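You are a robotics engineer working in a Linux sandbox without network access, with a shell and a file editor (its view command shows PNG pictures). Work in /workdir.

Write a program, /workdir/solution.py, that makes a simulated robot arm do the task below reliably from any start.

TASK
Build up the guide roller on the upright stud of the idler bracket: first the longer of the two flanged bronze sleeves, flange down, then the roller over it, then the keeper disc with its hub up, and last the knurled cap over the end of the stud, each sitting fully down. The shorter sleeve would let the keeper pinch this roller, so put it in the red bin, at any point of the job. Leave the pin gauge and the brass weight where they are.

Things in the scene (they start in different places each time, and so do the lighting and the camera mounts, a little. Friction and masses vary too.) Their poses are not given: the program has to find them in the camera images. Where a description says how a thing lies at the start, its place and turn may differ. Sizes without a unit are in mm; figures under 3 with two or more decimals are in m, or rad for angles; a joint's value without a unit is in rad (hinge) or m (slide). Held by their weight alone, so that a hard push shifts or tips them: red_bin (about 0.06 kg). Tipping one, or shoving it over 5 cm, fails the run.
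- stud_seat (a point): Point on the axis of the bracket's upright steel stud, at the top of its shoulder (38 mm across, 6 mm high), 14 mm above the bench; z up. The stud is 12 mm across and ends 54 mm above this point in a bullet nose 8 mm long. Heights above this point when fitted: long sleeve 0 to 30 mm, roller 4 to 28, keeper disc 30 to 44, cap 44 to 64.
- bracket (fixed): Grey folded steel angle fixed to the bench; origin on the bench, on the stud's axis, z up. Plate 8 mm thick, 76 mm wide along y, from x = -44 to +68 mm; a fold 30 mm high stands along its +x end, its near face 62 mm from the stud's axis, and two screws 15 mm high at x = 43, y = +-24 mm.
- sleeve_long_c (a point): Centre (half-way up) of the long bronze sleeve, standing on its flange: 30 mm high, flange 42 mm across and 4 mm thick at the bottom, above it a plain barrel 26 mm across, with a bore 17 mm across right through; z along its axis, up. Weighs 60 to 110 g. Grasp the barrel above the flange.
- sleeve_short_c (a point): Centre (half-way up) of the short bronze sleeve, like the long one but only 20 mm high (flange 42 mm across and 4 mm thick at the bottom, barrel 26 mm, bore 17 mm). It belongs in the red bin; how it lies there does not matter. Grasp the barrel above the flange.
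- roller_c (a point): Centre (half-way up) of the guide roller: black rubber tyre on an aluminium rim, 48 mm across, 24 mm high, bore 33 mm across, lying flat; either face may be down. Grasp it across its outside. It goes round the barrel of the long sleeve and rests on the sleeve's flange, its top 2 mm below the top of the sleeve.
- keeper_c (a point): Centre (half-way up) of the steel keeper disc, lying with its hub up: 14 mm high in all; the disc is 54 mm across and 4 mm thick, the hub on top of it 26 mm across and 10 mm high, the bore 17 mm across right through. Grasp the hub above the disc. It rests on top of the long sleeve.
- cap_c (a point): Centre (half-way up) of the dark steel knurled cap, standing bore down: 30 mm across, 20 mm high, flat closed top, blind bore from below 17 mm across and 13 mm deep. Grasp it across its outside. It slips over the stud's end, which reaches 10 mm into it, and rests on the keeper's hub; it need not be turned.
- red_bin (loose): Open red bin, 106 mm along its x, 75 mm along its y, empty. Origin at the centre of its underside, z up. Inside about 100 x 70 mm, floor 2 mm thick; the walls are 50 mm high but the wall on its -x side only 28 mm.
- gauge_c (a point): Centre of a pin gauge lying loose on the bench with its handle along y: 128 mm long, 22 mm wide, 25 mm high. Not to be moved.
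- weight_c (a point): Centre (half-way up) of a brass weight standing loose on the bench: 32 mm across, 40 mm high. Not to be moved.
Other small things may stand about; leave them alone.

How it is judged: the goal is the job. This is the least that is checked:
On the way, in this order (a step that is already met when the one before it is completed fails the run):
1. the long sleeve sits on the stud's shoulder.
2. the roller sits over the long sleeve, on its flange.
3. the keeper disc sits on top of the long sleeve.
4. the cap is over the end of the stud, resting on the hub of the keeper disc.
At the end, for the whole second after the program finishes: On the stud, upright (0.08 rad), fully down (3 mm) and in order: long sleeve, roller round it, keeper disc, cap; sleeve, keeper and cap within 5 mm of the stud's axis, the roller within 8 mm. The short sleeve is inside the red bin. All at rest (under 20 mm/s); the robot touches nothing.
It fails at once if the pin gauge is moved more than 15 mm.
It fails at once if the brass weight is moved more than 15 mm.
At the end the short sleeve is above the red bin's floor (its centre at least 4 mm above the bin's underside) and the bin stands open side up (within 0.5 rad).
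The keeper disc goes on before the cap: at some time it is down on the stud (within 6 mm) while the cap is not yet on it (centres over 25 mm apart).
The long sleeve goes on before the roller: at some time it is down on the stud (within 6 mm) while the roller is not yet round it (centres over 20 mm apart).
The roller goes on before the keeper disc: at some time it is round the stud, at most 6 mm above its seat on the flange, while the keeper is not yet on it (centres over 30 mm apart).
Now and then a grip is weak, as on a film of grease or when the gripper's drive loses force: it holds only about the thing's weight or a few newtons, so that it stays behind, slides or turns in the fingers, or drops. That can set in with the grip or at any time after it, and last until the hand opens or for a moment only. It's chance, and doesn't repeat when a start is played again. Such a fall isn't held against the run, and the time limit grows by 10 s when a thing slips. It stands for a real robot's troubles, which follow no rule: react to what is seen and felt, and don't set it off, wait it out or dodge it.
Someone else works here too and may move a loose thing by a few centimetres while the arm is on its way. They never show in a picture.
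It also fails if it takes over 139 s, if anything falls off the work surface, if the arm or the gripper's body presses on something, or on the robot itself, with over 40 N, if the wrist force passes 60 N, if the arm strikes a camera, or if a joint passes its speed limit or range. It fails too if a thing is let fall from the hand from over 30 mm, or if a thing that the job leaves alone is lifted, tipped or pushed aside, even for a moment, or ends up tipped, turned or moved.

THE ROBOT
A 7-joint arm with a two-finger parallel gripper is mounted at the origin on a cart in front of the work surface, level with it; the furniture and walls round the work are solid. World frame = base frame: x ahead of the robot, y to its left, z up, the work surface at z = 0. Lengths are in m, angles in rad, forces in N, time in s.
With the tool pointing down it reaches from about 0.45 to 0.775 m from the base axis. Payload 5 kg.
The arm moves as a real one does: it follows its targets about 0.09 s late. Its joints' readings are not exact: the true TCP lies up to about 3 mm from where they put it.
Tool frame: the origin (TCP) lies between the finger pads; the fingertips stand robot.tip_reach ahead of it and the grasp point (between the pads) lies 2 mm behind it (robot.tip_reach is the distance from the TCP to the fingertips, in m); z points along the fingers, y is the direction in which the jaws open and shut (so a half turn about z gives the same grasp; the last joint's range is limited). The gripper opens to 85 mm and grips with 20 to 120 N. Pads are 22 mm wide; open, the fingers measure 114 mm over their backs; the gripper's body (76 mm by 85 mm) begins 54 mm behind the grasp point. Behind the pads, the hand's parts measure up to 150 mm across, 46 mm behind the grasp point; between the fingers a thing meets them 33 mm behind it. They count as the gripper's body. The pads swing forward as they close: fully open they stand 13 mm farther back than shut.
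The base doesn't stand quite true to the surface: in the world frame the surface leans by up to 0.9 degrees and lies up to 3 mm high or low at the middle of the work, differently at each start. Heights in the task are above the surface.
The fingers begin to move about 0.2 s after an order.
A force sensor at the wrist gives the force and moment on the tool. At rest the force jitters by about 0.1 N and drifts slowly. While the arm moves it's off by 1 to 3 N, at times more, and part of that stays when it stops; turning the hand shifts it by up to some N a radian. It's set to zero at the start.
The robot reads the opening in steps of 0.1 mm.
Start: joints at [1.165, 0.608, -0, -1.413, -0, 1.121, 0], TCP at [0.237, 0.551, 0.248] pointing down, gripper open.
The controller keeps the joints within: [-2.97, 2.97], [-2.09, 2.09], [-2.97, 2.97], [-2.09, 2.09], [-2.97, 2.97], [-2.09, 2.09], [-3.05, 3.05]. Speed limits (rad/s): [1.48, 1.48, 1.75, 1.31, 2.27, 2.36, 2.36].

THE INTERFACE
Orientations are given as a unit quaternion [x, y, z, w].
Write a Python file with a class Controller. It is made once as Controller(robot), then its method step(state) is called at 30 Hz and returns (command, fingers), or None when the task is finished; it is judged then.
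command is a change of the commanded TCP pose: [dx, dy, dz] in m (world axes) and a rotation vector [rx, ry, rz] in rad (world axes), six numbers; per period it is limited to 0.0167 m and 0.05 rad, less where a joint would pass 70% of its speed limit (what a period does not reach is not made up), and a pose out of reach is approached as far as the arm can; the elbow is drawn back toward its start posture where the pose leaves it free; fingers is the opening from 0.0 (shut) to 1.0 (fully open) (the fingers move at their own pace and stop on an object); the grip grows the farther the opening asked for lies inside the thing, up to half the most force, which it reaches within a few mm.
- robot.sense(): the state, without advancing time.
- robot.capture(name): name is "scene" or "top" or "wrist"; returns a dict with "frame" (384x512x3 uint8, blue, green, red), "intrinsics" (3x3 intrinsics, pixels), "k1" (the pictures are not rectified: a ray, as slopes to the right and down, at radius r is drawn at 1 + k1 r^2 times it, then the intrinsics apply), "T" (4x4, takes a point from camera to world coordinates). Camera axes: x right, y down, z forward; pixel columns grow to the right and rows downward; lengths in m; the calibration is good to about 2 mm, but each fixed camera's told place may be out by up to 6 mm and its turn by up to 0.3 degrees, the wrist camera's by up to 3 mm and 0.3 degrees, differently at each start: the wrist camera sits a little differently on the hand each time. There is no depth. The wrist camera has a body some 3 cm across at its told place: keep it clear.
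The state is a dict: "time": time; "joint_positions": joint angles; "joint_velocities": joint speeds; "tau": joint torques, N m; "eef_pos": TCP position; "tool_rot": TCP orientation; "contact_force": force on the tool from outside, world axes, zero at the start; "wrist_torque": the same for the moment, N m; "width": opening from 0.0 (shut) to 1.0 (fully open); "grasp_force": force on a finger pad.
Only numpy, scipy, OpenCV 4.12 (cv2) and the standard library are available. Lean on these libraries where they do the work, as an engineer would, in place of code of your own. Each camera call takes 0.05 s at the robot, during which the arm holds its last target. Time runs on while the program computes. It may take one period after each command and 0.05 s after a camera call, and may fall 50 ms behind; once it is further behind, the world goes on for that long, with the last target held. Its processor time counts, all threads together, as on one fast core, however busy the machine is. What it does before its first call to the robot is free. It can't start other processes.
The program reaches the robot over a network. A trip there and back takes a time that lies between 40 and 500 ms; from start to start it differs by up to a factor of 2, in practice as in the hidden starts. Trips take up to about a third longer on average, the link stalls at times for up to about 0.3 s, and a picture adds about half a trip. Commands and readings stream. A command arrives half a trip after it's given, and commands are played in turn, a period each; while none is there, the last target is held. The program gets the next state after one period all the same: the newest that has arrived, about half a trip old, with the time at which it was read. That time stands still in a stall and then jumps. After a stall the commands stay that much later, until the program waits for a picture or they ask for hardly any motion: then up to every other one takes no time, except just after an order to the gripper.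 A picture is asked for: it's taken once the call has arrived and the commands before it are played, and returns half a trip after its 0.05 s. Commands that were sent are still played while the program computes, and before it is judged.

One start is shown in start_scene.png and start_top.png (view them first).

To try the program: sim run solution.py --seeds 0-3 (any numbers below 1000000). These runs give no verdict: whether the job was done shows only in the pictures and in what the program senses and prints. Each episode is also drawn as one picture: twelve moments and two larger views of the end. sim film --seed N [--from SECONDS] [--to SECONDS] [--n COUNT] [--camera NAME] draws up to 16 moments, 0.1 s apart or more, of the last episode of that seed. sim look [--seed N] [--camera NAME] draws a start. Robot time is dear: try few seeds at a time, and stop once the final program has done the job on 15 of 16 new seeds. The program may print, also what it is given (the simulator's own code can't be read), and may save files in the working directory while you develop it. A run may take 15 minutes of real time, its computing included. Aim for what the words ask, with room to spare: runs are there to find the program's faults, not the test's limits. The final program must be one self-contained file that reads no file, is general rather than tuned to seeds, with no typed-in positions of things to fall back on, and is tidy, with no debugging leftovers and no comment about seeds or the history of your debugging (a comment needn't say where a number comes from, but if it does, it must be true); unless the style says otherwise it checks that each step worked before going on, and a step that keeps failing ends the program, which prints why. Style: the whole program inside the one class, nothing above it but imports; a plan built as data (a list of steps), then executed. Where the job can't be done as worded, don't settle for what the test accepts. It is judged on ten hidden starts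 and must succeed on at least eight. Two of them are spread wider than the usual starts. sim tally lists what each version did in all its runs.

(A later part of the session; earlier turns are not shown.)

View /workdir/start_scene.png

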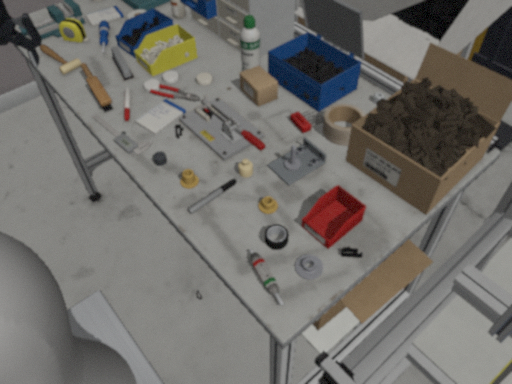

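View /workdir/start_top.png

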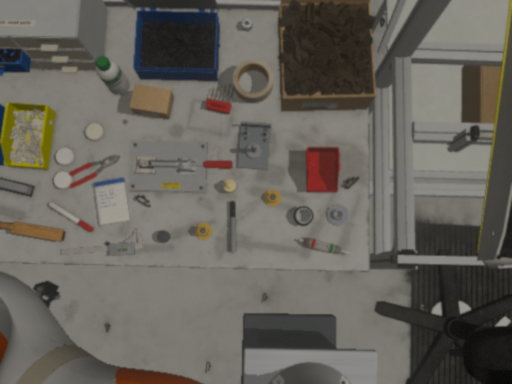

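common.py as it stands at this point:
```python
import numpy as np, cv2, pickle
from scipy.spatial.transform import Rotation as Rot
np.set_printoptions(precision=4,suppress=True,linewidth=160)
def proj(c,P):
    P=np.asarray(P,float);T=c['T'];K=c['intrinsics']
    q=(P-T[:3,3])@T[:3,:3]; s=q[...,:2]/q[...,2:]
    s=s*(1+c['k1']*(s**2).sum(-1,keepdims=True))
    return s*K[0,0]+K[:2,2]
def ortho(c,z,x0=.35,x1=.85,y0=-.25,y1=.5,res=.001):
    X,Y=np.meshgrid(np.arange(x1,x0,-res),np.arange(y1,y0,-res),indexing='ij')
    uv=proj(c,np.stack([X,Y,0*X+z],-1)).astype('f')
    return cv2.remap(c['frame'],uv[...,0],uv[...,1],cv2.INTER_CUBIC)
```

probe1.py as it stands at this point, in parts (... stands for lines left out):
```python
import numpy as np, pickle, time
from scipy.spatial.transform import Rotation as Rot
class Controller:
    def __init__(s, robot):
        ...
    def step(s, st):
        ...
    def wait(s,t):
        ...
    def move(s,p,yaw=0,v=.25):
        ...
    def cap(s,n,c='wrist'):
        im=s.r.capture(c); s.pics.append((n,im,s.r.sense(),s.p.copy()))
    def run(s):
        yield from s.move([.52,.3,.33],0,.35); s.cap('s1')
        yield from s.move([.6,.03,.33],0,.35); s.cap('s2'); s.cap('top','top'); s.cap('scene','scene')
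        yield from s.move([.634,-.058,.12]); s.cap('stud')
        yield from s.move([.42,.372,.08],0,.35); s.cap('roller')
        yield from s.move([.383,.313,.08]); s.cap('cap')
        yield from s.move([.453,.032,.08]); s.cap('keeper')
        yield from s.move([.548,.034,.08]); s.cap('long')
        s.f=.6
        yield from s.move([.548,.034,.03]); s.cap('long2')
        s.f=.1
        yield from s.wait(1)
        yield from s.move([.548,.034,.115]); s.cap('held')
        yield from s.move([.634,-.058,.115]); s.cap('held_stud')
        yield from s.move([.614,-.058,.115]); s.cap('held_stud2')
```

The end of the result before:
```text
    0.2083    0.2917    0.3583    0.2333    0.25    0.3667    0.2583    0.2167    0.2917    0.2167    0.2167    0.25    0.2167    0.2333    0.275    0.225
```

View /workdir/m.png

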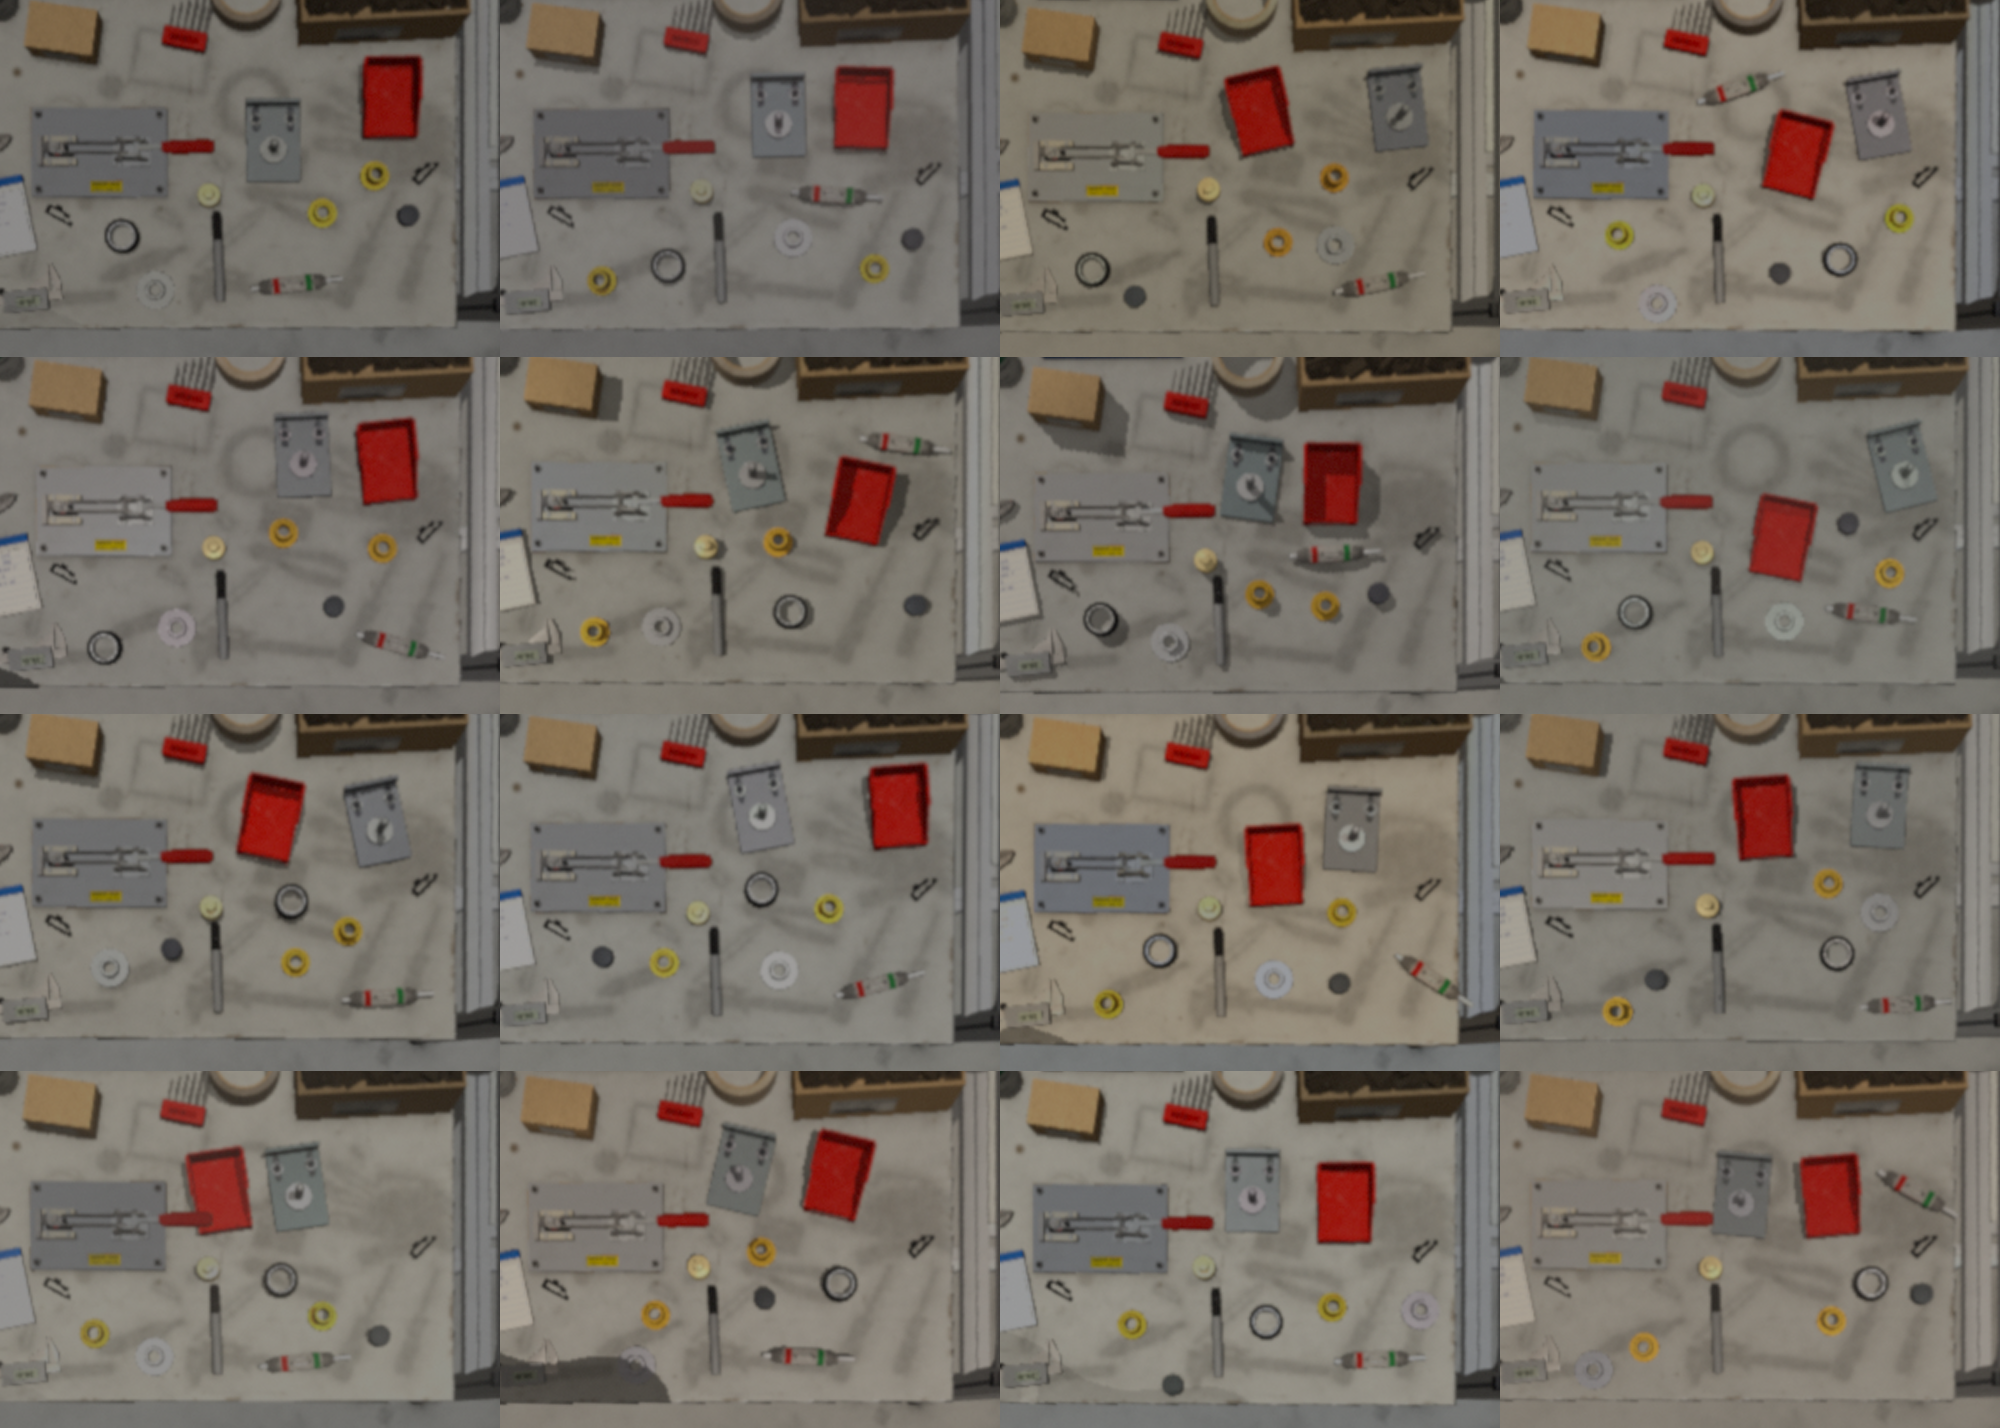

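```bash
cd /workdir; cat > vis.py <<'E'
import numpy as np, cv2
from scipy.spatial.transform import Rotation as Rot
from scipy.optimize import least_squares
from scipy.ndimage import maximum_filter
class V:
    SHAPES = {
        "long": dict(rings=[(21, 8.5, 0, 4), (13, 8.5, 4, 30)]),
        "short": dict(rings=[(21, 8.5, 0, 4), (13, 8.5, 4, 20)]),
        "roller": dict(rings=[(24, 19, 0, 24), (19, 16.5, 0, 24)]),
        "keeper": dict(rings=[(27, 8.5, 0, 4), (13, 8.5, 4, 14)]),
        "cap": dict(rings=[(15, 0, 0, 20)]),
        "stud": dict(rings=[(19, 0, 8, 14), (6, 0, 14, 62)]),
        "bracket": dict(rings=[(19, 0, 8, 14), (6, 0, 14, 62)], boxes=[(-44, 68, -38, 38, 0, 8), (62, 68, -38, 38, 8, 30)]),
        "bin": dict(boxes=[(-53, 53, -37.5, 37.5, 0, 2), (50, 53, -37.5, 37.5, 2, 50), (-53, -50, -37.5, 37.5, 2, 28), (-53, 53, 35, 37.5, 2, 50), (-53, 53, -37.5, -35, 2, 50)]),
    }
    @staticmethod
    def project(view, points):
        q = (points - view["T"][:3, 3]) @ view["T"][:3, :3]
        slope = q[..., :2] / q[..., 2:]
        slope = slope * (1 + view["k1"] * (slope[..., :1]**2 + slope[..., 1:]**2))
        return slope * view["intrinsics"][0, 0] + view["intrinsics"][:2, 2]
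    @staticmethod
    def sample(image, uv):
        return cv2.remap(image, uv.astype(np.float32), None, cv2.INTER_LINEAR)
    def prepare(self, view, sharp, floor=0.012):
        log = np.log(view["frame"].astype(np.float32) + 12)
        grey = cv2.GaussianBlur(log.mean(2), (0, 0), 0.6)
        tint = cv2.GaussianBlur(2*np.dstack([log[..., 2] - log[..., 0], log[..., 1] - (log[..., 0] + log[..., 2]) / 2]), (0, 0), 0.9)
        f = np.dstack([grey, tint])
        gx, gy = cv2.Sobel(f, -1, 1, 0, scale=1 / 8), cv2.Sobel(f, -1, 0, 1, scale=1 / 8)
        xx, yy, xy = (gx * gx).sum(2), (gy * gy).sum(2), (gx * gy).sum(2)
        view["tensor"] = np.dstack([xx, yy, xy])
        field = np.dstack([xx - yy, 2 * xy]) / (xx + yy + floor ** 2)[..., None]
        view["field"] = field
        return view
    def inside(self, shape, q):
        hit = np.zeros(q.shape[:-1], bool)
        x,y,z=q[...,0],q[...,1],q[...,2]
        r = np.hypot(x, y); m=.15
        for outer, inner, low, high in shape.get("rings", ()):
            hit |= (r < outer - m) & (r > inner - m) & (z > low + m) & (z < high - m)
        for x0,x1,y0,y1,z0,z1 in shape.get("boxes", ()):
            hit |= (x>x0+m)&(x<x1-m)&(y>y0+m)&(y<y1-m)&(z>z0+m)&(z<z1-m)
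        return hit
    def outline(self, view, shape, R, p, spacing, others=()):
        eye = (view["T"][:3, 3] - p) @ R * 1e3
        pts, tan, ids = [], [], []
        def line(a,b,tag):
            a,b=np.array(a,float),np.array(b,float); L=np.linalg.norm(b-a); n=int(L/spacing)
            if n:
                pts.append(a+(b-a)*((np.arange(n)+.5)/n)[:,None]); tan.append(np.tile((b-a)/L,(n,1))); ids.extend([tag]*n)
        rings=shape.get("rings", ())
        circles={(r,z) for o,i,lo,hi in rings for r in (o,i) if r for z in (lo,hi)}
        for r,z in sorted(circles):
            if sum(i==r and z in (lo,hi) for o,i,lo,hi in rings)>1 or (r,z)==(6,62): continue
            a=np.linspace(0,2*np.pi,int(2*np.pi*r/spacing),endpoint=False)
            pts.append(np.c_[r*np.cos(a),r*np.sin(a),0*a+z]); tan.append(np.c_[-np.sin(a),np.cos(a),0*a]); ids.extend([(r,z)]*len(a))
        d=np.hypot(*eye[:2])
        for o,i,lo,hi in rings:
            if d>2*o:
                for s in (-1,1):
                    a=np.arctan2(eye[1],eye[0])+s*np.arccos(o/d)
                    line((o*np.cos(a),o*np.sin(a),lo),(o*np.cos(a),o*np.sin(a),hi),(o,-1))
        for x0,x1,y0,y1,z0,z1 in shape.get("boxes", ()):
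            c=[(x0,y0),(x1,y0),(x1,y1),(x0,y1)]
            for k in range(4): line((*c[k],z1),(*c[k-1],z1),(0,z1))
        pts,tan=np.vstack(pts),np.vstack(tan)
        ray=eye-pts; ray/=np.linalg.norm(ray,axis=1,keepdims=True)
        path=pts[:,None]+ray[:,None]*np.r_[.7:6:.7,6:70:1.5][:,None]
        hid=self.inside(shape,path).any(1)
        for s2,R2,p2 in others:
            hid|=self.inside(s2,(path@R.T+(p-p2)*1e3)@R2).any(1)
        self.ids=np.array(ids)[~hid]
        return pts[~hid]/1e3,tan[~hid]
    def normals(self,view,W,T):
        uv=self.project(view,W); t=self.project(view,W+1e-4*T)-uv
        t/=np.linalg.norm(t,axis=1,keepdims=True)
        return uv,np.c_[-t[:,1],t[:,0]]
    def scan(self,view,shape,R,centre,offsets,spacing,blur,others=()):
        pts,tan=self.outline(view,shape,R,centre,spacing,others)
        W=pts@R.T+centre
        uv,n=self.normals(view,W,tan@R.T)
        want=np.c_[n[:,0]**2-n[:,1]**2,2*n[:,0]*n[:,1]].astype(np.float32)
        if ('b',blur) not in view: view['b',blur]=cv2.GaussianBlur(view['field'],(0,0),blur)
        got=self.sample(view['b',blur],self.project(view,W+offsets[:,None]))
        return got.reshape(len(offsets),-1)@want.ravel()/len(W)
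    def edges(self,view,W,T,reach):
        uv,n=self.normals(view,W,T)
        s=np.arange(-reach,reach+.1,.5)
        J=self.sample(view['tensor'],uv[:,None]+n[:,None]*s[:,None])
        across=J[...,0]*n[:,:1]**2+J[...,1]*n[:,1:]**2+2*J[...,2]*n[:,:1]*n[:,1:]
        m=np.sqrt(np.maximum(across,0))
        ok=(across>.8*(J[...,0]+J[...,1]))&(m>.012)
        peak=ok[:,1:-1]&(m[:,1:-1]>=m[:,:-2])&(m[:,1:-1]>m[:,2:])
        merit=peak*np.minimum(m[:,1:-1],.06)*np.exp(-(s[1:-1]/reach*1.3)**2)
        k=merit.argmax(1)+1; i=np.arange(len(k)); found=peak.any(1)
        w=np.clip(k[:,None]+np.array([-2,0,2]),0,len(s)-1)
        a,b,c=m[i[:,None],w].T
        off=s[k]+np.clip(.5*(a-c)/np.minimum(a-2*b+c,-1e-6),-.5,.5)
        return found,uv+n*off[:,None],n,off
    def fit(self,views,shape,R,p,turns=(),others=(),reaches=(6,4,3,2.5),spacing=1.2,z_sd=.01):
        turns=np.array(turns,float).reshape(-1,3); z0=p[2]
        for it,reach in enumerate(reaches):
            if it in (0,2): outl=[self.outline(v,shape,R,p,spacing,others)+(self.ids,) for v in views]
            data=[];self.dbg=[]
            for v,(pts,tan,ids) in zip(views,outl):
                found,uv,n,off=self.edges(v,pts@R.T+p,tan@R.T,reach)
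                data.append((v,pts[found],uv[found],n[found])); self.dbg.append((pts,ids,found,off,uv,n))
            def pose(x): return Rot.from_rotvec(x[3:]@turns*.02).as_matrix()@R,p+x[:3]*1e-3
            def res(x):
                R1,p1=pose(x)
                return np.concatenate([((self.project(v,q@R1.T+p1)-uv)*n).sum(1) for v,q,uv,n in data]+[[(p1[2]-z0)/z_sd],x*.02])
            sol=least_squares(res,np.zeros(3+len(turns)),loss='cauchy',f_scale=reach/4,max_nfev=6)
            R,p=pose(sol.x)
        return R,p,(np.abs(sol.fun[:-len(sol.x)-1])<1.2).sum()/sum(len(o[0]) for o in outl)
E
cat > t1.py <<'E'
from common import *
from vis import V
import time
v=V()
log,pics=pickle.load(open('d/p1.pkl','rb'))
D={n:v.prepare(c,1) for n,c,_,_ in pics}
P=dict(long=(.548,.024),short=(.457,.105),keeper=(.453,.025),roller=(.42,.365),cap=(.383,.305),stud=(.634,-.065))
g=np.arange(-.04,.0401,.0015); off=np.array([(a,b,0) for a in g for b in g])
out=[]
for k,vs in [('long',['long','long2','s2']),('short',['keeper','s1','s2']),('keeper',['keeper','s2']),('roller',['roller','cap','s1']),('cap',['cap','s1']),('stud',['stud','held_stud2','s2'])]:
  for n in vs:
    t=time.time();c=np.r_[P[k],0];S=v.SHAPES[k]
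    sc=v.scan(D[n],S,np.eye(3),c,off,3,1.5);p=c+off[sc.argmax()];t1=time.time()
    R,p,q=v.fit([D[n]],S,np.eye(3),p)
    print(k,n,'%.2f'%sc.max(),p*1e3,'%.2f'%q,'t %.3f %.3f'%(t1-t,time.time()-t1))
    if n==vs[0]:
      pts,ids,found,o,uv,nn=v.dbg[0]; x,y=v.project(D[n],p+[0,0,.01]).astype(int)
      im=cv2.resize(D[n]['frame'][y-80:y+80,x-80:x+80],None,fx=4,fy=4,interpolation=cv2.INTER_CUBIC)
      for u,f in zip(v.project(D[n],pts+p),found): cv2.circle(im,tuple(((u-[x-80,y-80]+.5)*4).astype(int)),1,(0,255,0) if f else (0,0,255),-1)
      out.append(im)
  R,p,q=v.fit([D[n] for n in vs],S,np.eye(3),p);print('  multi',p*1e3,q)
  for (pts,ids,found,o,uv,nn),n in list(zip(v.dbg,vs))[:1]:
    mm=np.linalg.norm(D[n]['T'][:3,3]-p)/.416
    print('    ',[(tuple(map(float,i)),int((ids==i).all(1).sum()),int(((ids==i).all(1)&found).sum()),round(float(-np.median(o[(ids==i).all(1)&found])*mm),2)) for i in np.unique(ids,axis=0)])
cv2.imwrite('m.png',np.vstack([np.hstack(out[:3]),np.hstack(out[3:])]))
E
python3 t1.py 2>&1 | grep -v -i warn
```

View /workdir/m.png

```text
  return _methods._mean(a, axis=axis, dtype=dtype,
  ret = ret.dtype.type(ret / rcount)
long long 0.77 [555.1656  23.0362  -2.0594] 0.85 t 0.065 0.027
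long long2 0.68 [555.2528  23.4091  -0.9766] 0.73 t 0.029 0.019
long s2 0.76 [553.3796  21.1433  -6.9608] 0.88 t 0.033 0.017
  multi [554.8647  22.9839  -2.1928] 0.7197696737044146
     [((8.5, 0.0), 14, 14, -0.38), ((8.5, 30.0), 44, 42, -0.08), ((13.0, -1.0), 42, 34, 0.17), ((13.0, 4.0), 33, 32, -0.02), ((13.0, 30.0), 68, 59, 0.71), ((21.0, -1.0), 6, 6, 0.13), ((21.0, 0.0), 49, 49, 0.11), ((21.0, 4.0), 87, 87, -0.19)]
short keeper 0.79 [463.2813 103.8656  -1.4465] 0.89 t 0.031 0.020
short s1 0.76 [463.6123  97.248   -6.2736] 0.87 t 0.030 0.021
short s2 0.76 [460.8163 101.8499  -5.0461] 0.91 t 0.032 0.016
  multi [464.9235 102.369    3.4077] 0.6894586894586895
     [((8.5, 0.0), 14, 14, -0.56), ((8.5, 20.0), 44, 39, 0.1), ((13.0, -1.0), 26, 26, -0.17), ((13.0, 4.0), 33, 32, 0.66), ((13.0, 20.0), 68, 66, 0.06), ((21.0, -1.0), 6, 6, 0.22), ((21.0, 0.0), 50, 29, 0.95), ((21.0, 4.0), 109, 109, 0.37)]
keeper keeper 0.63 [459.9209  22.0243   0.1329] 0.87 t 0.045 0.023
keeper s2 0.59 [458.8445  20.02    -0.0865] 0.82 t 0.044 0.024
  multi [459.6553  21.7395  -0.374 ] 0.703989703989704
     [((8.5, 0.0), 14, 14, -0.11), ((8.5, 14.0), 44, 40, -0.06), ((13.0, -1.0), 16, 16, -0.08), ((13.0, 4.0), 33, 30, -0.04), ((13.0, 14.0), 68, 54, -0.11), ((27.0, -1.0), 6, 6, 0.28), ((27.0, 0.0), 59, 58, 0.17), ((27.0, 4.0), 141, 137, -0.02)]
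roller roller 0.66 [425.7487 362.86     0.4709] 0.72 t 0.044 0.028
roller cap 0.77 [425.9777 363.7189   0.3956] 0.78 t 0.038 0.028
roller s1 0.78 [422.3406 362.0488  -8.7795] 0.86 t 0.051 0.029
  multi [424.5512 361.9454  -2.9922] 0.5776347546259051
     [((16.5, 0.0), 30, 29, -0.27), ((16.5, 24.0), 86, 79, -0.37), ((19.0, -1.0), 2, 2, -0.17), ((19.0, 24.0), 99, 91, -0.71), ((24.0, -1.0), 40, 40, -0.17), ((24.0, 0.0), 53, 53, -0.24), ((24.0, 24.0), 125, 110, 0.4)]
cap cap 0.70 [388.503  303.7911  -1.7001] 0.95 t 0.017 0.013
cap s1 0.71 [384.7253 301.6958  -9.5397] 0.93 t 0.011 0.011
  multi [387.929  303.3014  -3.2754] 0.7651006711409396
     [((15.0, -1.0), 32, 32, -0.22), ((15.0, 0.0), 37, 37, 0.06), ((15.0, 20.0), 78, 73, -0.12)]
stud stud 0.67 [638.2989 -68.2201  -5.7251] 0.92 t 0.029 0.023
stud held_stud2 0.62 [638.7724 -68.2573  -5.5318] 0.89 t 0.028 0.023
stud s2 0.68 [638.9672 -73.7785 -16.1649] 0.98 t 0.028 0.022
  multi [639.1832 -72.3801 -11.1155] 0.40193370165745856
     [((6.0, -1.0), 80, 11, 0.75), ((6.0, 14.0), 17, 0, nan), ((19.0, -1.0), 10, 0, nan), ((19.0, 8.0), 45, 18, 0.14), ((19.0, 14.0), 87, 23, 0.12)]
```

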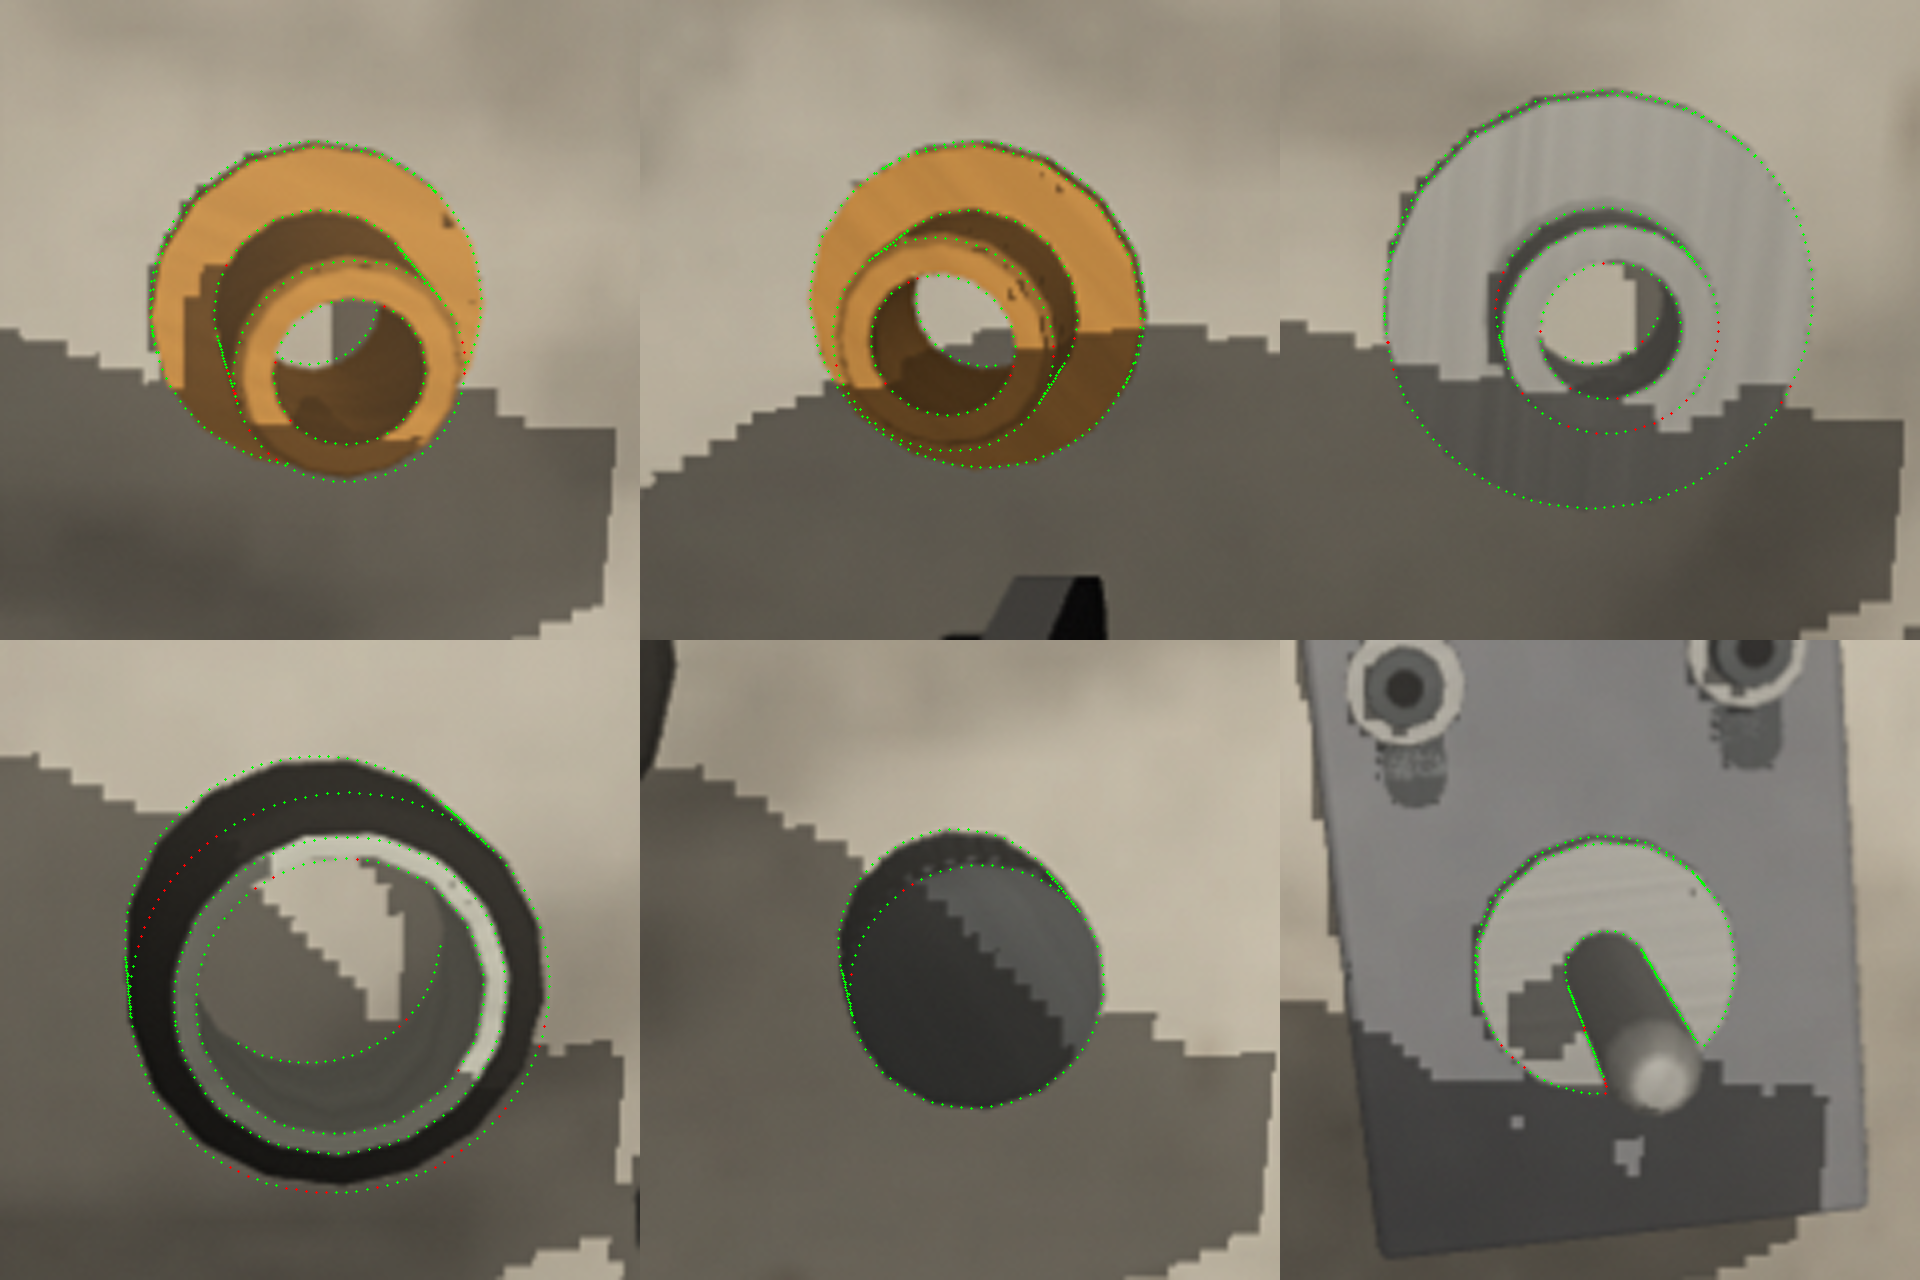

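```bash
cd /workdir; cat > t2.py <<'E'
from common import *
from vis import V
v=V()
log,pics=pickle.load(open('d/p1.pkl','rb'))
out=[]
for n,c,st,_ in pics:
  if n in('long','long2','held'):
    R=Rot.from_quat(st['tool_rot']).as_matrix();p=st['eef_pos'];w=st['width']*85/2
    tip={'long':4,'long2':13,'held':16.5}[n]
    im=cv2.resize((255*(c['frame'][200:,100:]/255)**.5).astype('u1'),None,fx=3,fy=3,interpolation=cv2.INTER_CUBIC)
    for s in(-1,1):
      for x in (-11,11):
        for y in (w,w+7):
          for z in (tip,tip-37.5):
            u=v.project(c,p+R@np.array([x,s*y,z])*1e-3); cv2.circle(im,tuple(((u-[100,200]+.5)*3).astype(int)),3,(0,255,0) if y==w else (0,0,255),-1)
    out.append(im)
cv2.imwrite('m.png',np.vstack(out))
D={n:c for n,c,_,_ in pics}
def ray(c,u):
    s=(np.array(u)-c['intrinsics'][:2,2])/c['intrinsics'][0,0]; s=s/(1+c['k1']*s@s); d=c['T'][:3,:3]@np.r_[s,1]; return c['T'][:3,3],d/np.linalg.norm(d)
def tri(*rs):
    A=sum(np.eye(3)-np.outer(d,d) for o,d in rs);b=sum((np.eye(3)-np.outer(d,d))@o for o,d in rs);return np.linalg.solve(A,b)
print('handle end',tri(ray(D['s1'],(391,70)),ray(D['s2'],(112,156))),'root',tri(ray(D['s1'],(315,69)),ray(D['s2'],(40,155))))
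E
python3 t2.py
cat > t3.py <<'E'
from common import *
from vis import V
import glob,time
from scipy.ndimage import maximum_filter
v=V();out=[]
X,Y=np.meshgrid(np.arange(.76,.31,-.0025),np.arange(.47,-.16,-.0025),indexing='ij')
for f in sorted(glob.glob('d/fix_*')):
  d=pickle.load(open(f,'rb'));t=time.time()
  for c in d.values(): v.prepare(c,0)
  s='';im=ortho(d['top'],.01,.3,.8,-.2,.5,.0014)[:357,:500].copy()
  for k in ['long','short','roller','keeper','cap']:
    M=[]
    for c in (d['top'],d['scene']):
      m=np.zeros(X.shape)
      for i in range(0,X.shape[0],60):
        for j in range(0,X.shape[1],63):
          P=np.stack([X,Y,0*X],-1)[i:i+60,j:j+63];ce=P.mean((0,1))
          m[i:i+60,j:j+63]=v.scan(c,v.SHAPES[k],np.eye(3),ce,P.reshape(-1,3)-ce,5,.5).reshape(P.shape[:2])
      M.append(m)
    m=(M[0]+maximum_filter(M[1],11))/2
    pk=np.argwhere(m==maximum_filter(m,15));pk=pk[np.argsort(-m[tuple(pk.T)])][:3]
    s+=' %s %s'%(k,np.round(m[tuple(pk.T)],2))
    i=tuple(pk[0]);cv2.putText(im,k[0],(int((.5-Y[i])/.0014),int((.8-X[i])/.0014)),0,.7,(0,255,0),2)
  print(s,'%.2f'%(time.time()-t));out.append(im)
cv2.imwrite('m2.png',np.vstack([np.hstack(out[i:i+4]) for i in range(0,16,4)]))
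E
python3 t3.py
```

View /workdir/m.png

View /workdir/m2.png

```text
handle end [0.5844 0.1951 0.0541] root [0.5853 0.267  0.0552]
 long [0.86 0.8  0.65] short [0.86 0.82 0.65] roller [0.84 0.82 0.76] keeper [0.75 0.72 0.7 ] cap [0.89 0.86 0.85] 3.00
 long [0.84 0.82 0.67] short [0.86 0.8  0.69] roller [0.83 0.81 0.77] keeper [0.72 0.7  0.67] cap [0.9  0.87 0.79] 3.16
 long [0.83 0.79 0.73] short [0.84 0.79 0.73] roller [0.81 0.78 0.76] keeper [0.72 0.71 0.71] cap [0.88 0.87 0.85] 2.88
 long [0.85 0.79 0.66] short [0.84 0.79 0.73] roller [0.87 0.8  0.75] keeper [0.8  0.76 0.66] cap [0.89 0.88 0.78] 3.32
 long [0.87 0.79 0.73] short [0.85 0.84 0.74] roller [0.81 0.8  0.75] keeper [0.73 0.72 0.68] cap [0.9  0.88 0.87] 3.37
 long [0.81 0.73 0.65] short [0.79 0.76 0.67] roller [0.79 0.76 0.72] keeper [0.72 0.71 0.67] cap [0.86 0.73 0.72] 2.83
 long [0.82 0.8  0.61] short [0.82 0.78 0.59] roller [0.81 0.74 0.73] keeper [0.68 0.66 0.64] cap [0.87 0.81 0.8 ] 2.78
 long [0.86 0.81 0.66] short [0.85 0.81 0.7 ] roller [0.81 0.81 0.74] keeper [0.72 0.69 0.68] cap [0.89 0.88 0.87] 3.10
 long [0.83 0.79 0.64] short [0.85 0.8  0.71] roller [0.82 0.8  0.78] keeper [0.72 0.72 0.7 ] cap [0.87 0.87 0.81] 3.35
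 long [0.86 0.77 0.63] short [0.84 0.82 0.68] roller [0.8  0.79 0.76] keeper [0.73 0.73 0.7 ] cap [0.88 0.86 0.83] 2.75
 long [0.85 0.76 0.68] short [0.82 0.8  0.69] roller [0.86 0.81 0.72] keeper [0.8  0.77 0.68] cap [0.9  0.83 0.8 ] 3.05
 long [0.84 0.78 0.67] short [0.84 0.76 0.7 ] roller [0.85 0.8  0.75] keeper [0.75 0.67 0.66] cap [0.87 0.87 0.83] 3.24
 long [0.86 0.76 0.59] short [0.84 0.84 0.63] roller [0.8  0.76 0.7 ] keeper [0.75 0.71 0.7 ] cap [0.89 0.84 0.79] 3.46
 long [0.84 0.76 0.68] short [0.83 0.82 0.69] roller [0.84 0.8  0.75] keeper [0.74 0.73 0.7 ] cap [0.89 0.88 0.79] 3.52
 long [0.86 0.79 0.66] short [0.84 0.83 0.7 ] roller [0.85 0.82 0.79] keeper [0.77 0.75 0.7 ] cap [0.88 0.85 0.81] 3.34
 long [0.86 0.79 0.59] short [0.85 0.83 0.64] roller [0.82 0.81 0.8 ] keeper [0.76 0.75 0.72] cap [0.88 0.87 0.84] 2.57
```

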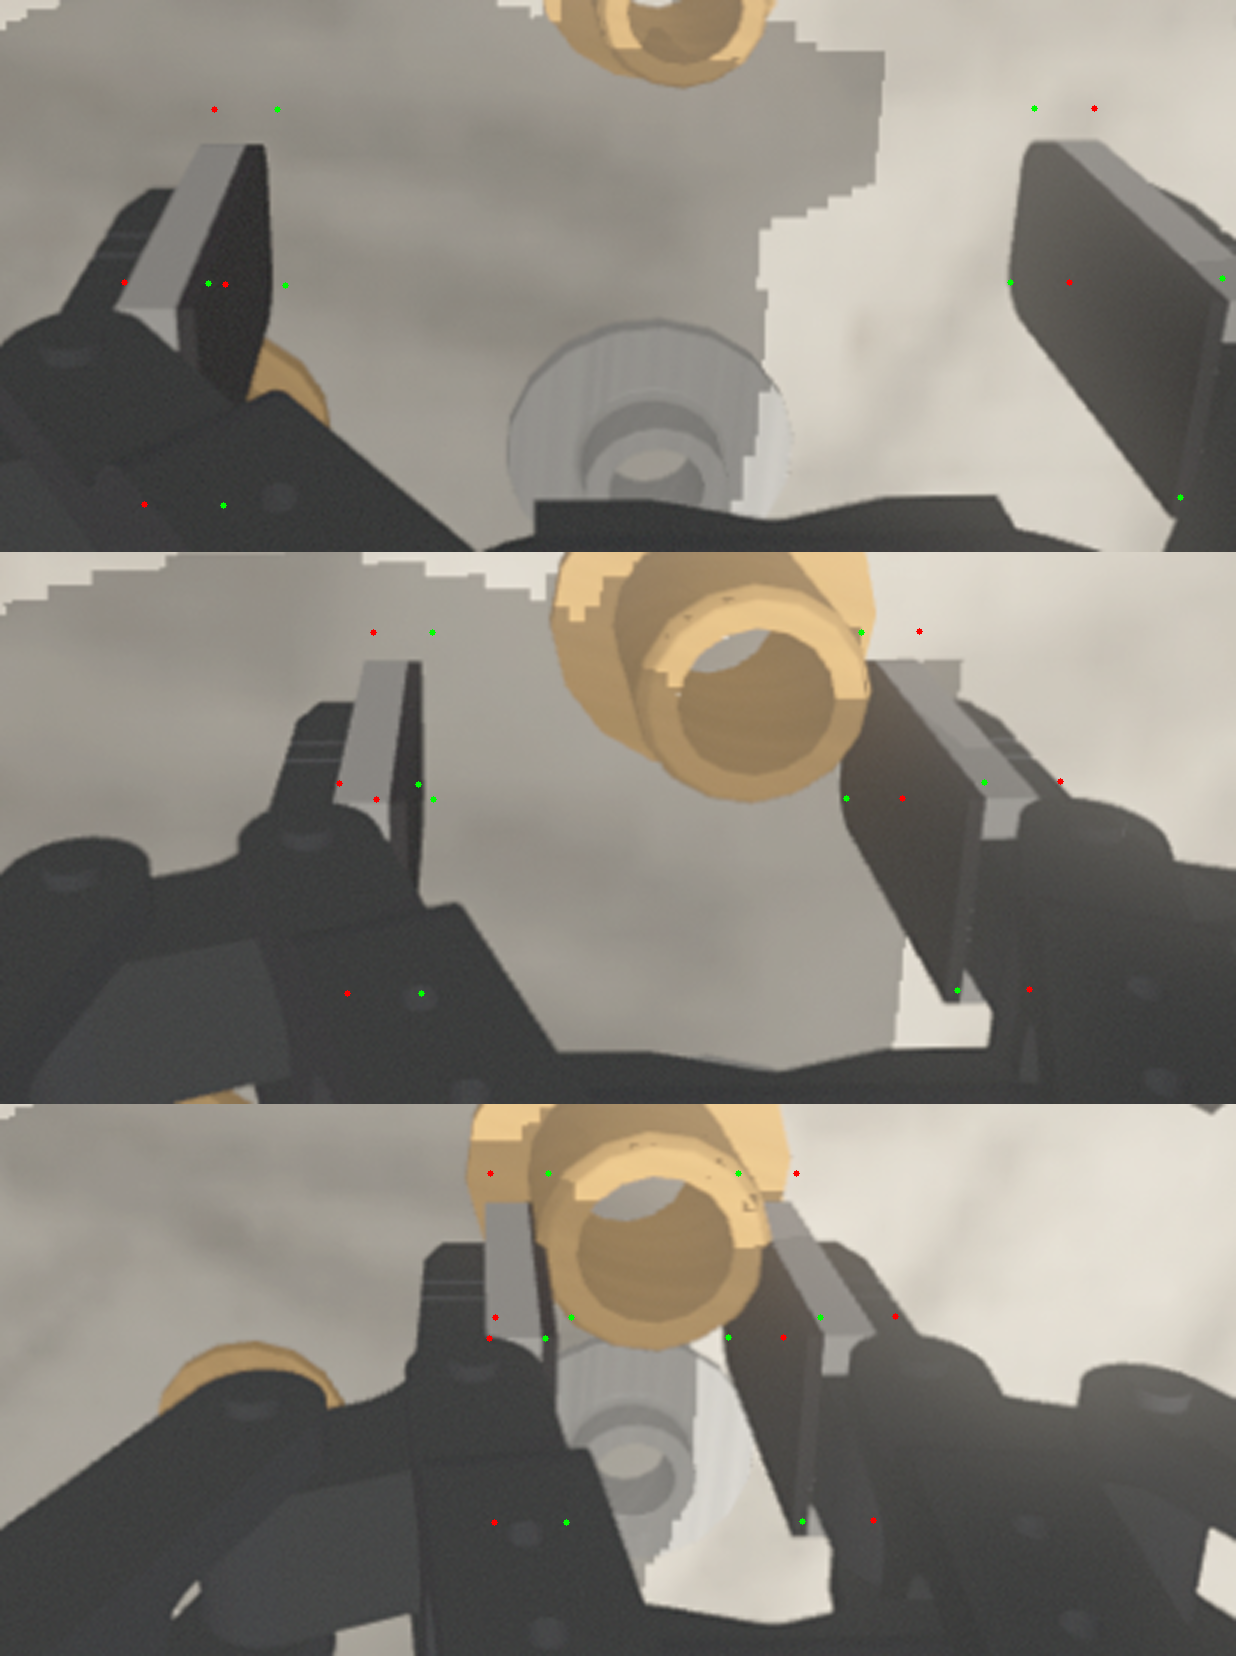

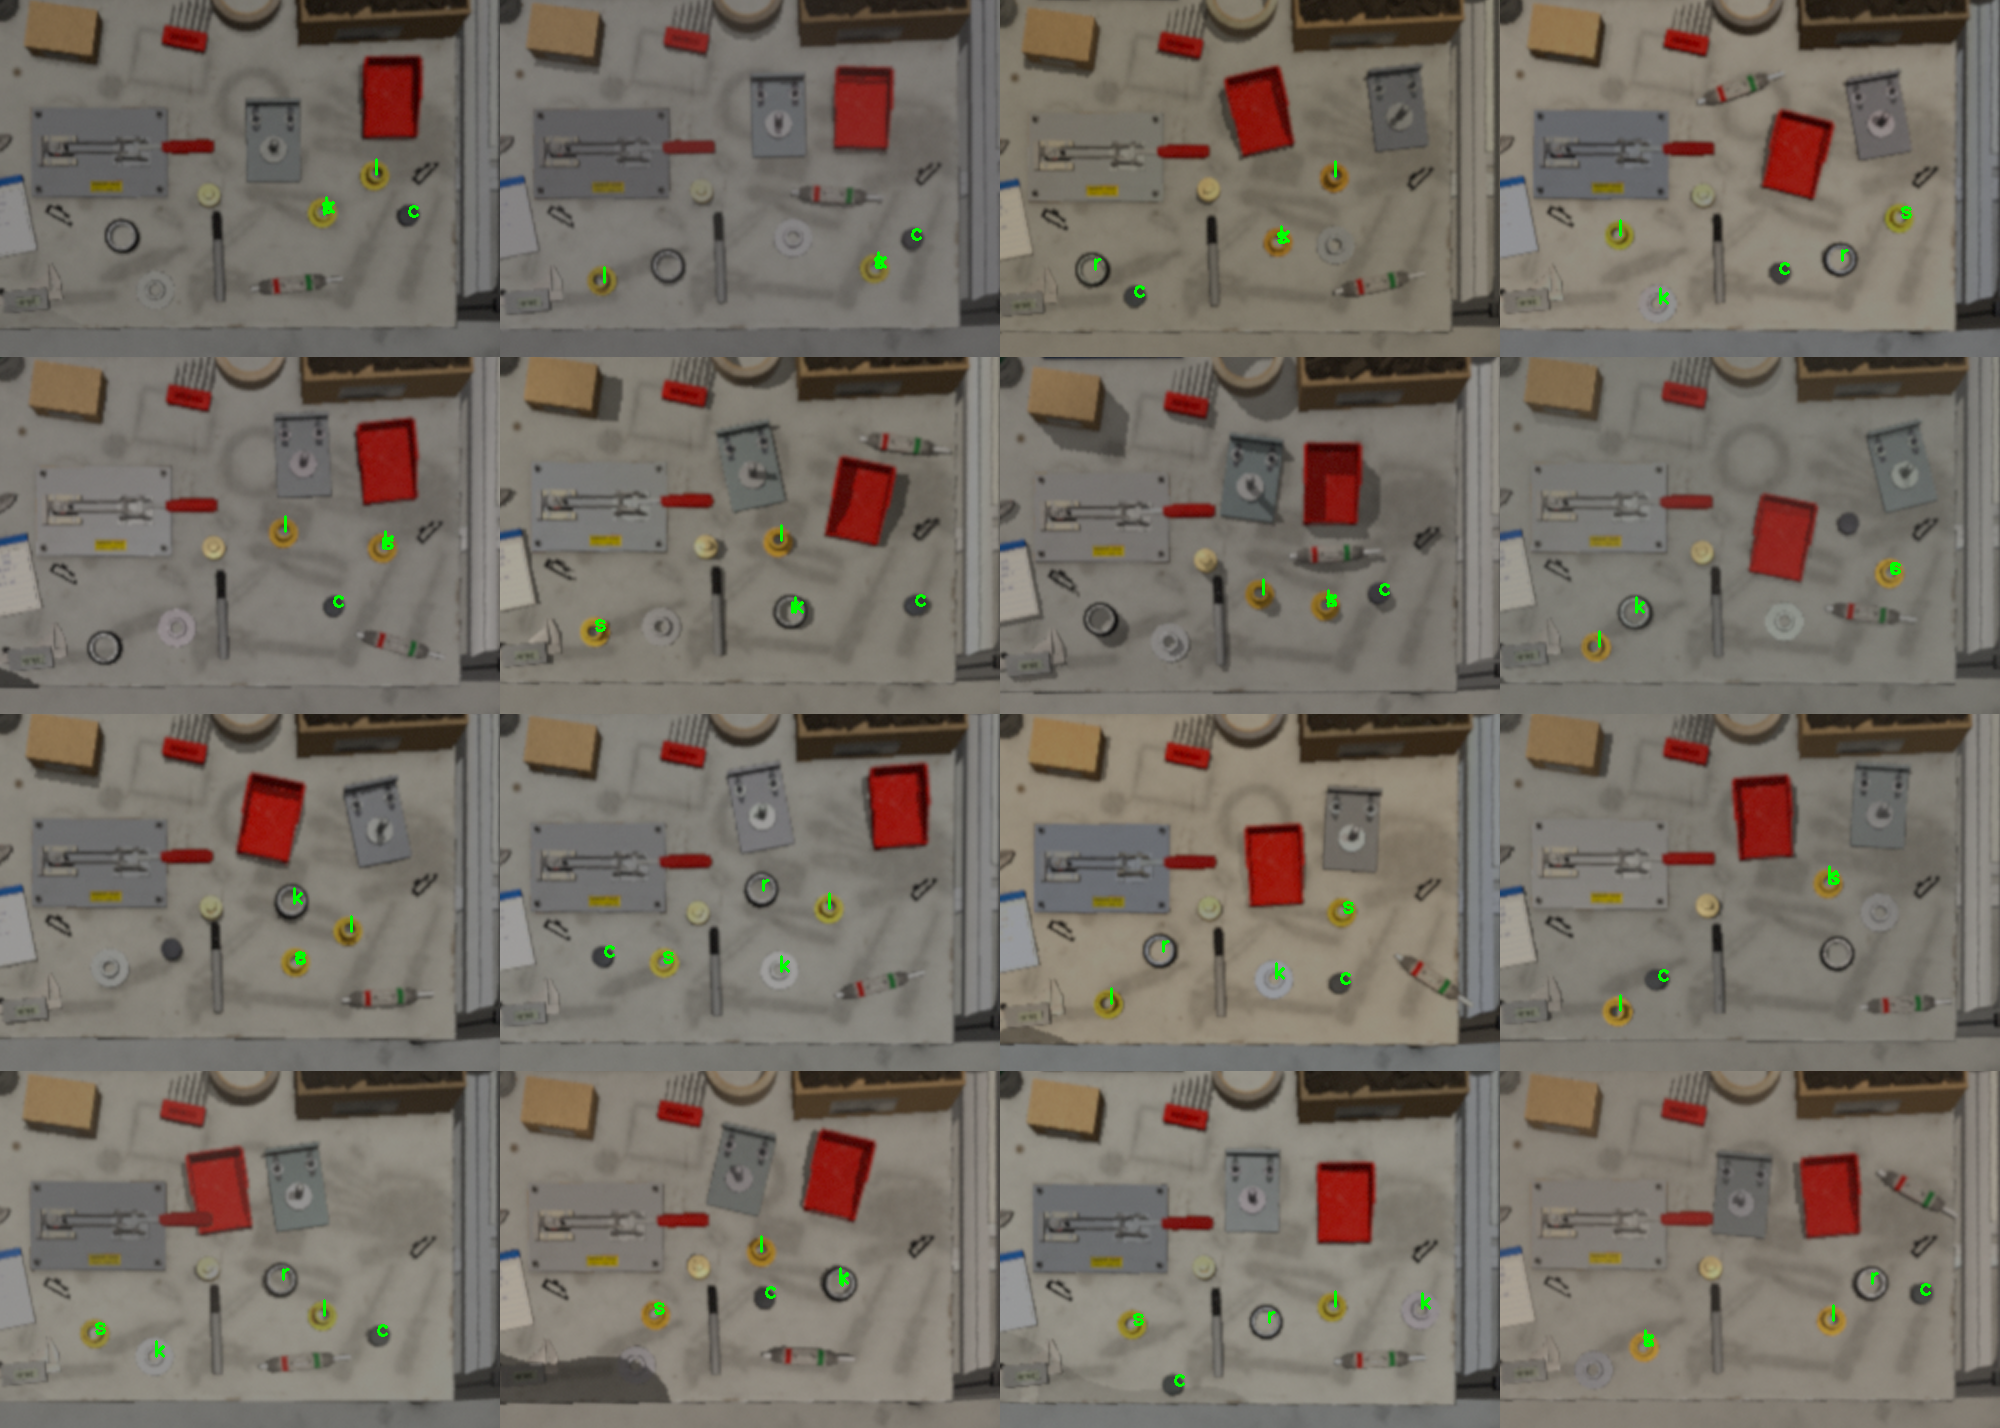

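```bash
cd /workdir; python3 - <<'E'
s=open('probe1.py').read()
s=s[:s.index('    def run(s):')].replace('p1.pkl','p3.pkl')+'''    def run(s):
        P=dict(roller=(.426,.363),cap=(.388,.304),keeper=(.46,.022),long=(.555,.023),stud=(.638,-.068))
        yield from s.move([.426,.363,.15],0,.35)
        for k,p in P.items():
            p=np.r_[p,.11 if k=='stud' else .07]
            if k=='keeper': yield from s.move([.43,.15,.12])
            yield from s.move(p+[-.05,.035,.02] if k not in('cap','roller') else p+[-.04,.035,.02]); s.cap(k)
            yield from s.move(p+[.01,-.01,0]); s.cap(k)
            if k=='cap':
                s.f=0
                yield from s.move([p[0]-.002,p[1],.046]); yield from s.wait(.5)
                f0=s.st['contact_force'][2]
                while s.st['contact_force'][2]-f0<8 and s.p[2]>.028:
                    s.p=s.p-[0,0,.0001]; yield np.array([0,0,-.0001,0,0,0])
                yield from s.wait(.4)
                s.f=1
                yield from s.move(p+[0,0,.03])
            if k=='long':
                for a in (1.57,0,-1.57):
                    yield from s.move(p+[0,0,.02],a); s.cap('yaw')
'''
open('probe3.py','w').write(s)
E
sim run probe3.py --seeds 1; python3 -c "
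from common import *
log,pics=pickle.load(open('d/p3.pkl','rb'))
for st,p,f in log:
  if f==0 and p[2]<.0425: print('%.3f %.2f %.2f'%(st['time'],p[2]*1e3,st['eef_pos'][2]*1e3),'%.1f %.1f'%(st['width']*85,st['grasp_force']),st['contact_force'])
" | tail -40
```

```text
seed 1: ran (27.75 s)
  peaks (forces smoothed over 0.04 s; joint_speed as a share of its limit): {'wrist_N': 26.96, 'joint_speed': 0.58}
seed 1 drawn, picture: /workdir/pics/film_19_1.png
1 run
8.458 42.10 42.59 0.0 0.0 [-1.1987  0.0264  0.2431]
8.492 42.00 42.49 0.0 0.0 [-1.0051  0.0968  0.1806]
8.517 41.90 42.42 0.0 0.0 [-1.3287  0.0583  0.3611]
8.567 41.80 42.27 0.0 0.0 [-1.2858  0.0306  0.1487]
8.592 41.70 42.19 0.0 0.0 [-1.1806  0.1084  0.2093]
8.625 41.60 42.08 0.0 0.0 [-1.0722  0.0783  0.2503]
8.650 41.50 42.02 0.0 0.0 [-1.2642  0.1068  0.1598]
8.675 41.40 41.94 0.0 0.0 [-1.2828  0.0382  0.1599]
8.708 41.30 41.84 0.0 0.0 [-1.2318 -0.066   0.1108]
8.758 41.20 41.69 0.0 0.0 [-1.1349  0.0997  0.2643]
8.792 41.10 41.59 0.0 0.0 [-1.1488  0.2494  0.1695]
8.825 41.00 41.49 0.0 0.0 [-1.2614 -0.0144  0.2838]
8.858 40.90 41.38 0.0 0.0 [-1.3226 -0.0038  0.3107]
8.892 40.80 41.29 0.0 0.0 [-1.2539 -0.0464  0.2097]
8.925 40.70 41.19 0.0 0.0 [-1.4594  0.1013  0.2387]
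8.958 40.60 41.09 0.0 0.0 [-1.439   0.1707  0.1433]
8.992 40.50 40.99 0.0 0.0 [-1.2801  0.2048  0.067 ]
9.017 40.40 40.91 0.0 0.0 [-1.2476  0.0421 -0.0124]
9.067 40.30 40.77 0.0 0.0 [-1.2429  0.1467  0.113 ]
9.092 40.20 40.69 0.0 0.0 [-1.2139  0.0097  0.0922]
9.117 40.10 40.61 0.0 0.0 [-1.2218 -0.0449  0.134 ]
9.158 40.00 40.49 0.0 0.0 [-1.1555 -0.0828  0.2735]
9.192 39.90 40.40 0.0 0.0 [-1.1018 -0.0425  0.3293]
9.225 39.80 40.29 0.0 0.0 [-0.9769  0.0691  0.288 ]
9.267 39.70 40.17 0.0 0.0 [-1.1003  0.1565  0.1287]
9.292 39.60 40.09 0.0 0.2 [-1.2845  0.3699  0.4901]
9.317 39.50 40.03 0.0 1.9 [-1.8237 -0.1001  3.9176]
9.358 39.40 39.96 0.0 5.0 [-2.895  -1.0082 10.1675]
9.392 39.40 39.93 0.0 7.1 [-3.6966 -1.4673 14.3256]
9.425 39.40 39.89 0.0 9.1 [-4.4937 -1.9741 18.4213]
9.458 39.40 39.86 0.0 11.2 [-5.1133 -2.6112 22.3217]
9.483 39.40 39.83 0.0 12.6 [-5.6437 -2.9255 25.3874]
9.533 39.40 39.83 0.0 13.3 [-6.0731 -3.3894 26.7142]
9.558 39.40 39.82 0.0 13.2 [-5.9237 -3.382  26.7585]
9.592 39.40 39.83 0.0 13.2 [-6.0271 -3.357  26.5223]
9.625 39.40 39.82 0.0 13.1 [-6.0082 -3.4078 26.6276]
9.650 39.40 39.83 0.0 13.1 [-5.9954 -3.3865 26.519 ]
9.692 39.40 39.83 0.0 13.1 [-5.9445 -3.2849 26.3476]
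9.725 39.40 39.82 0.0 13.1 [-5.9269 -3.4525 26.4292]
9.758 39.40 39.82 0.0 13.1 [-6.0854 -3.3858 26.4216]
```

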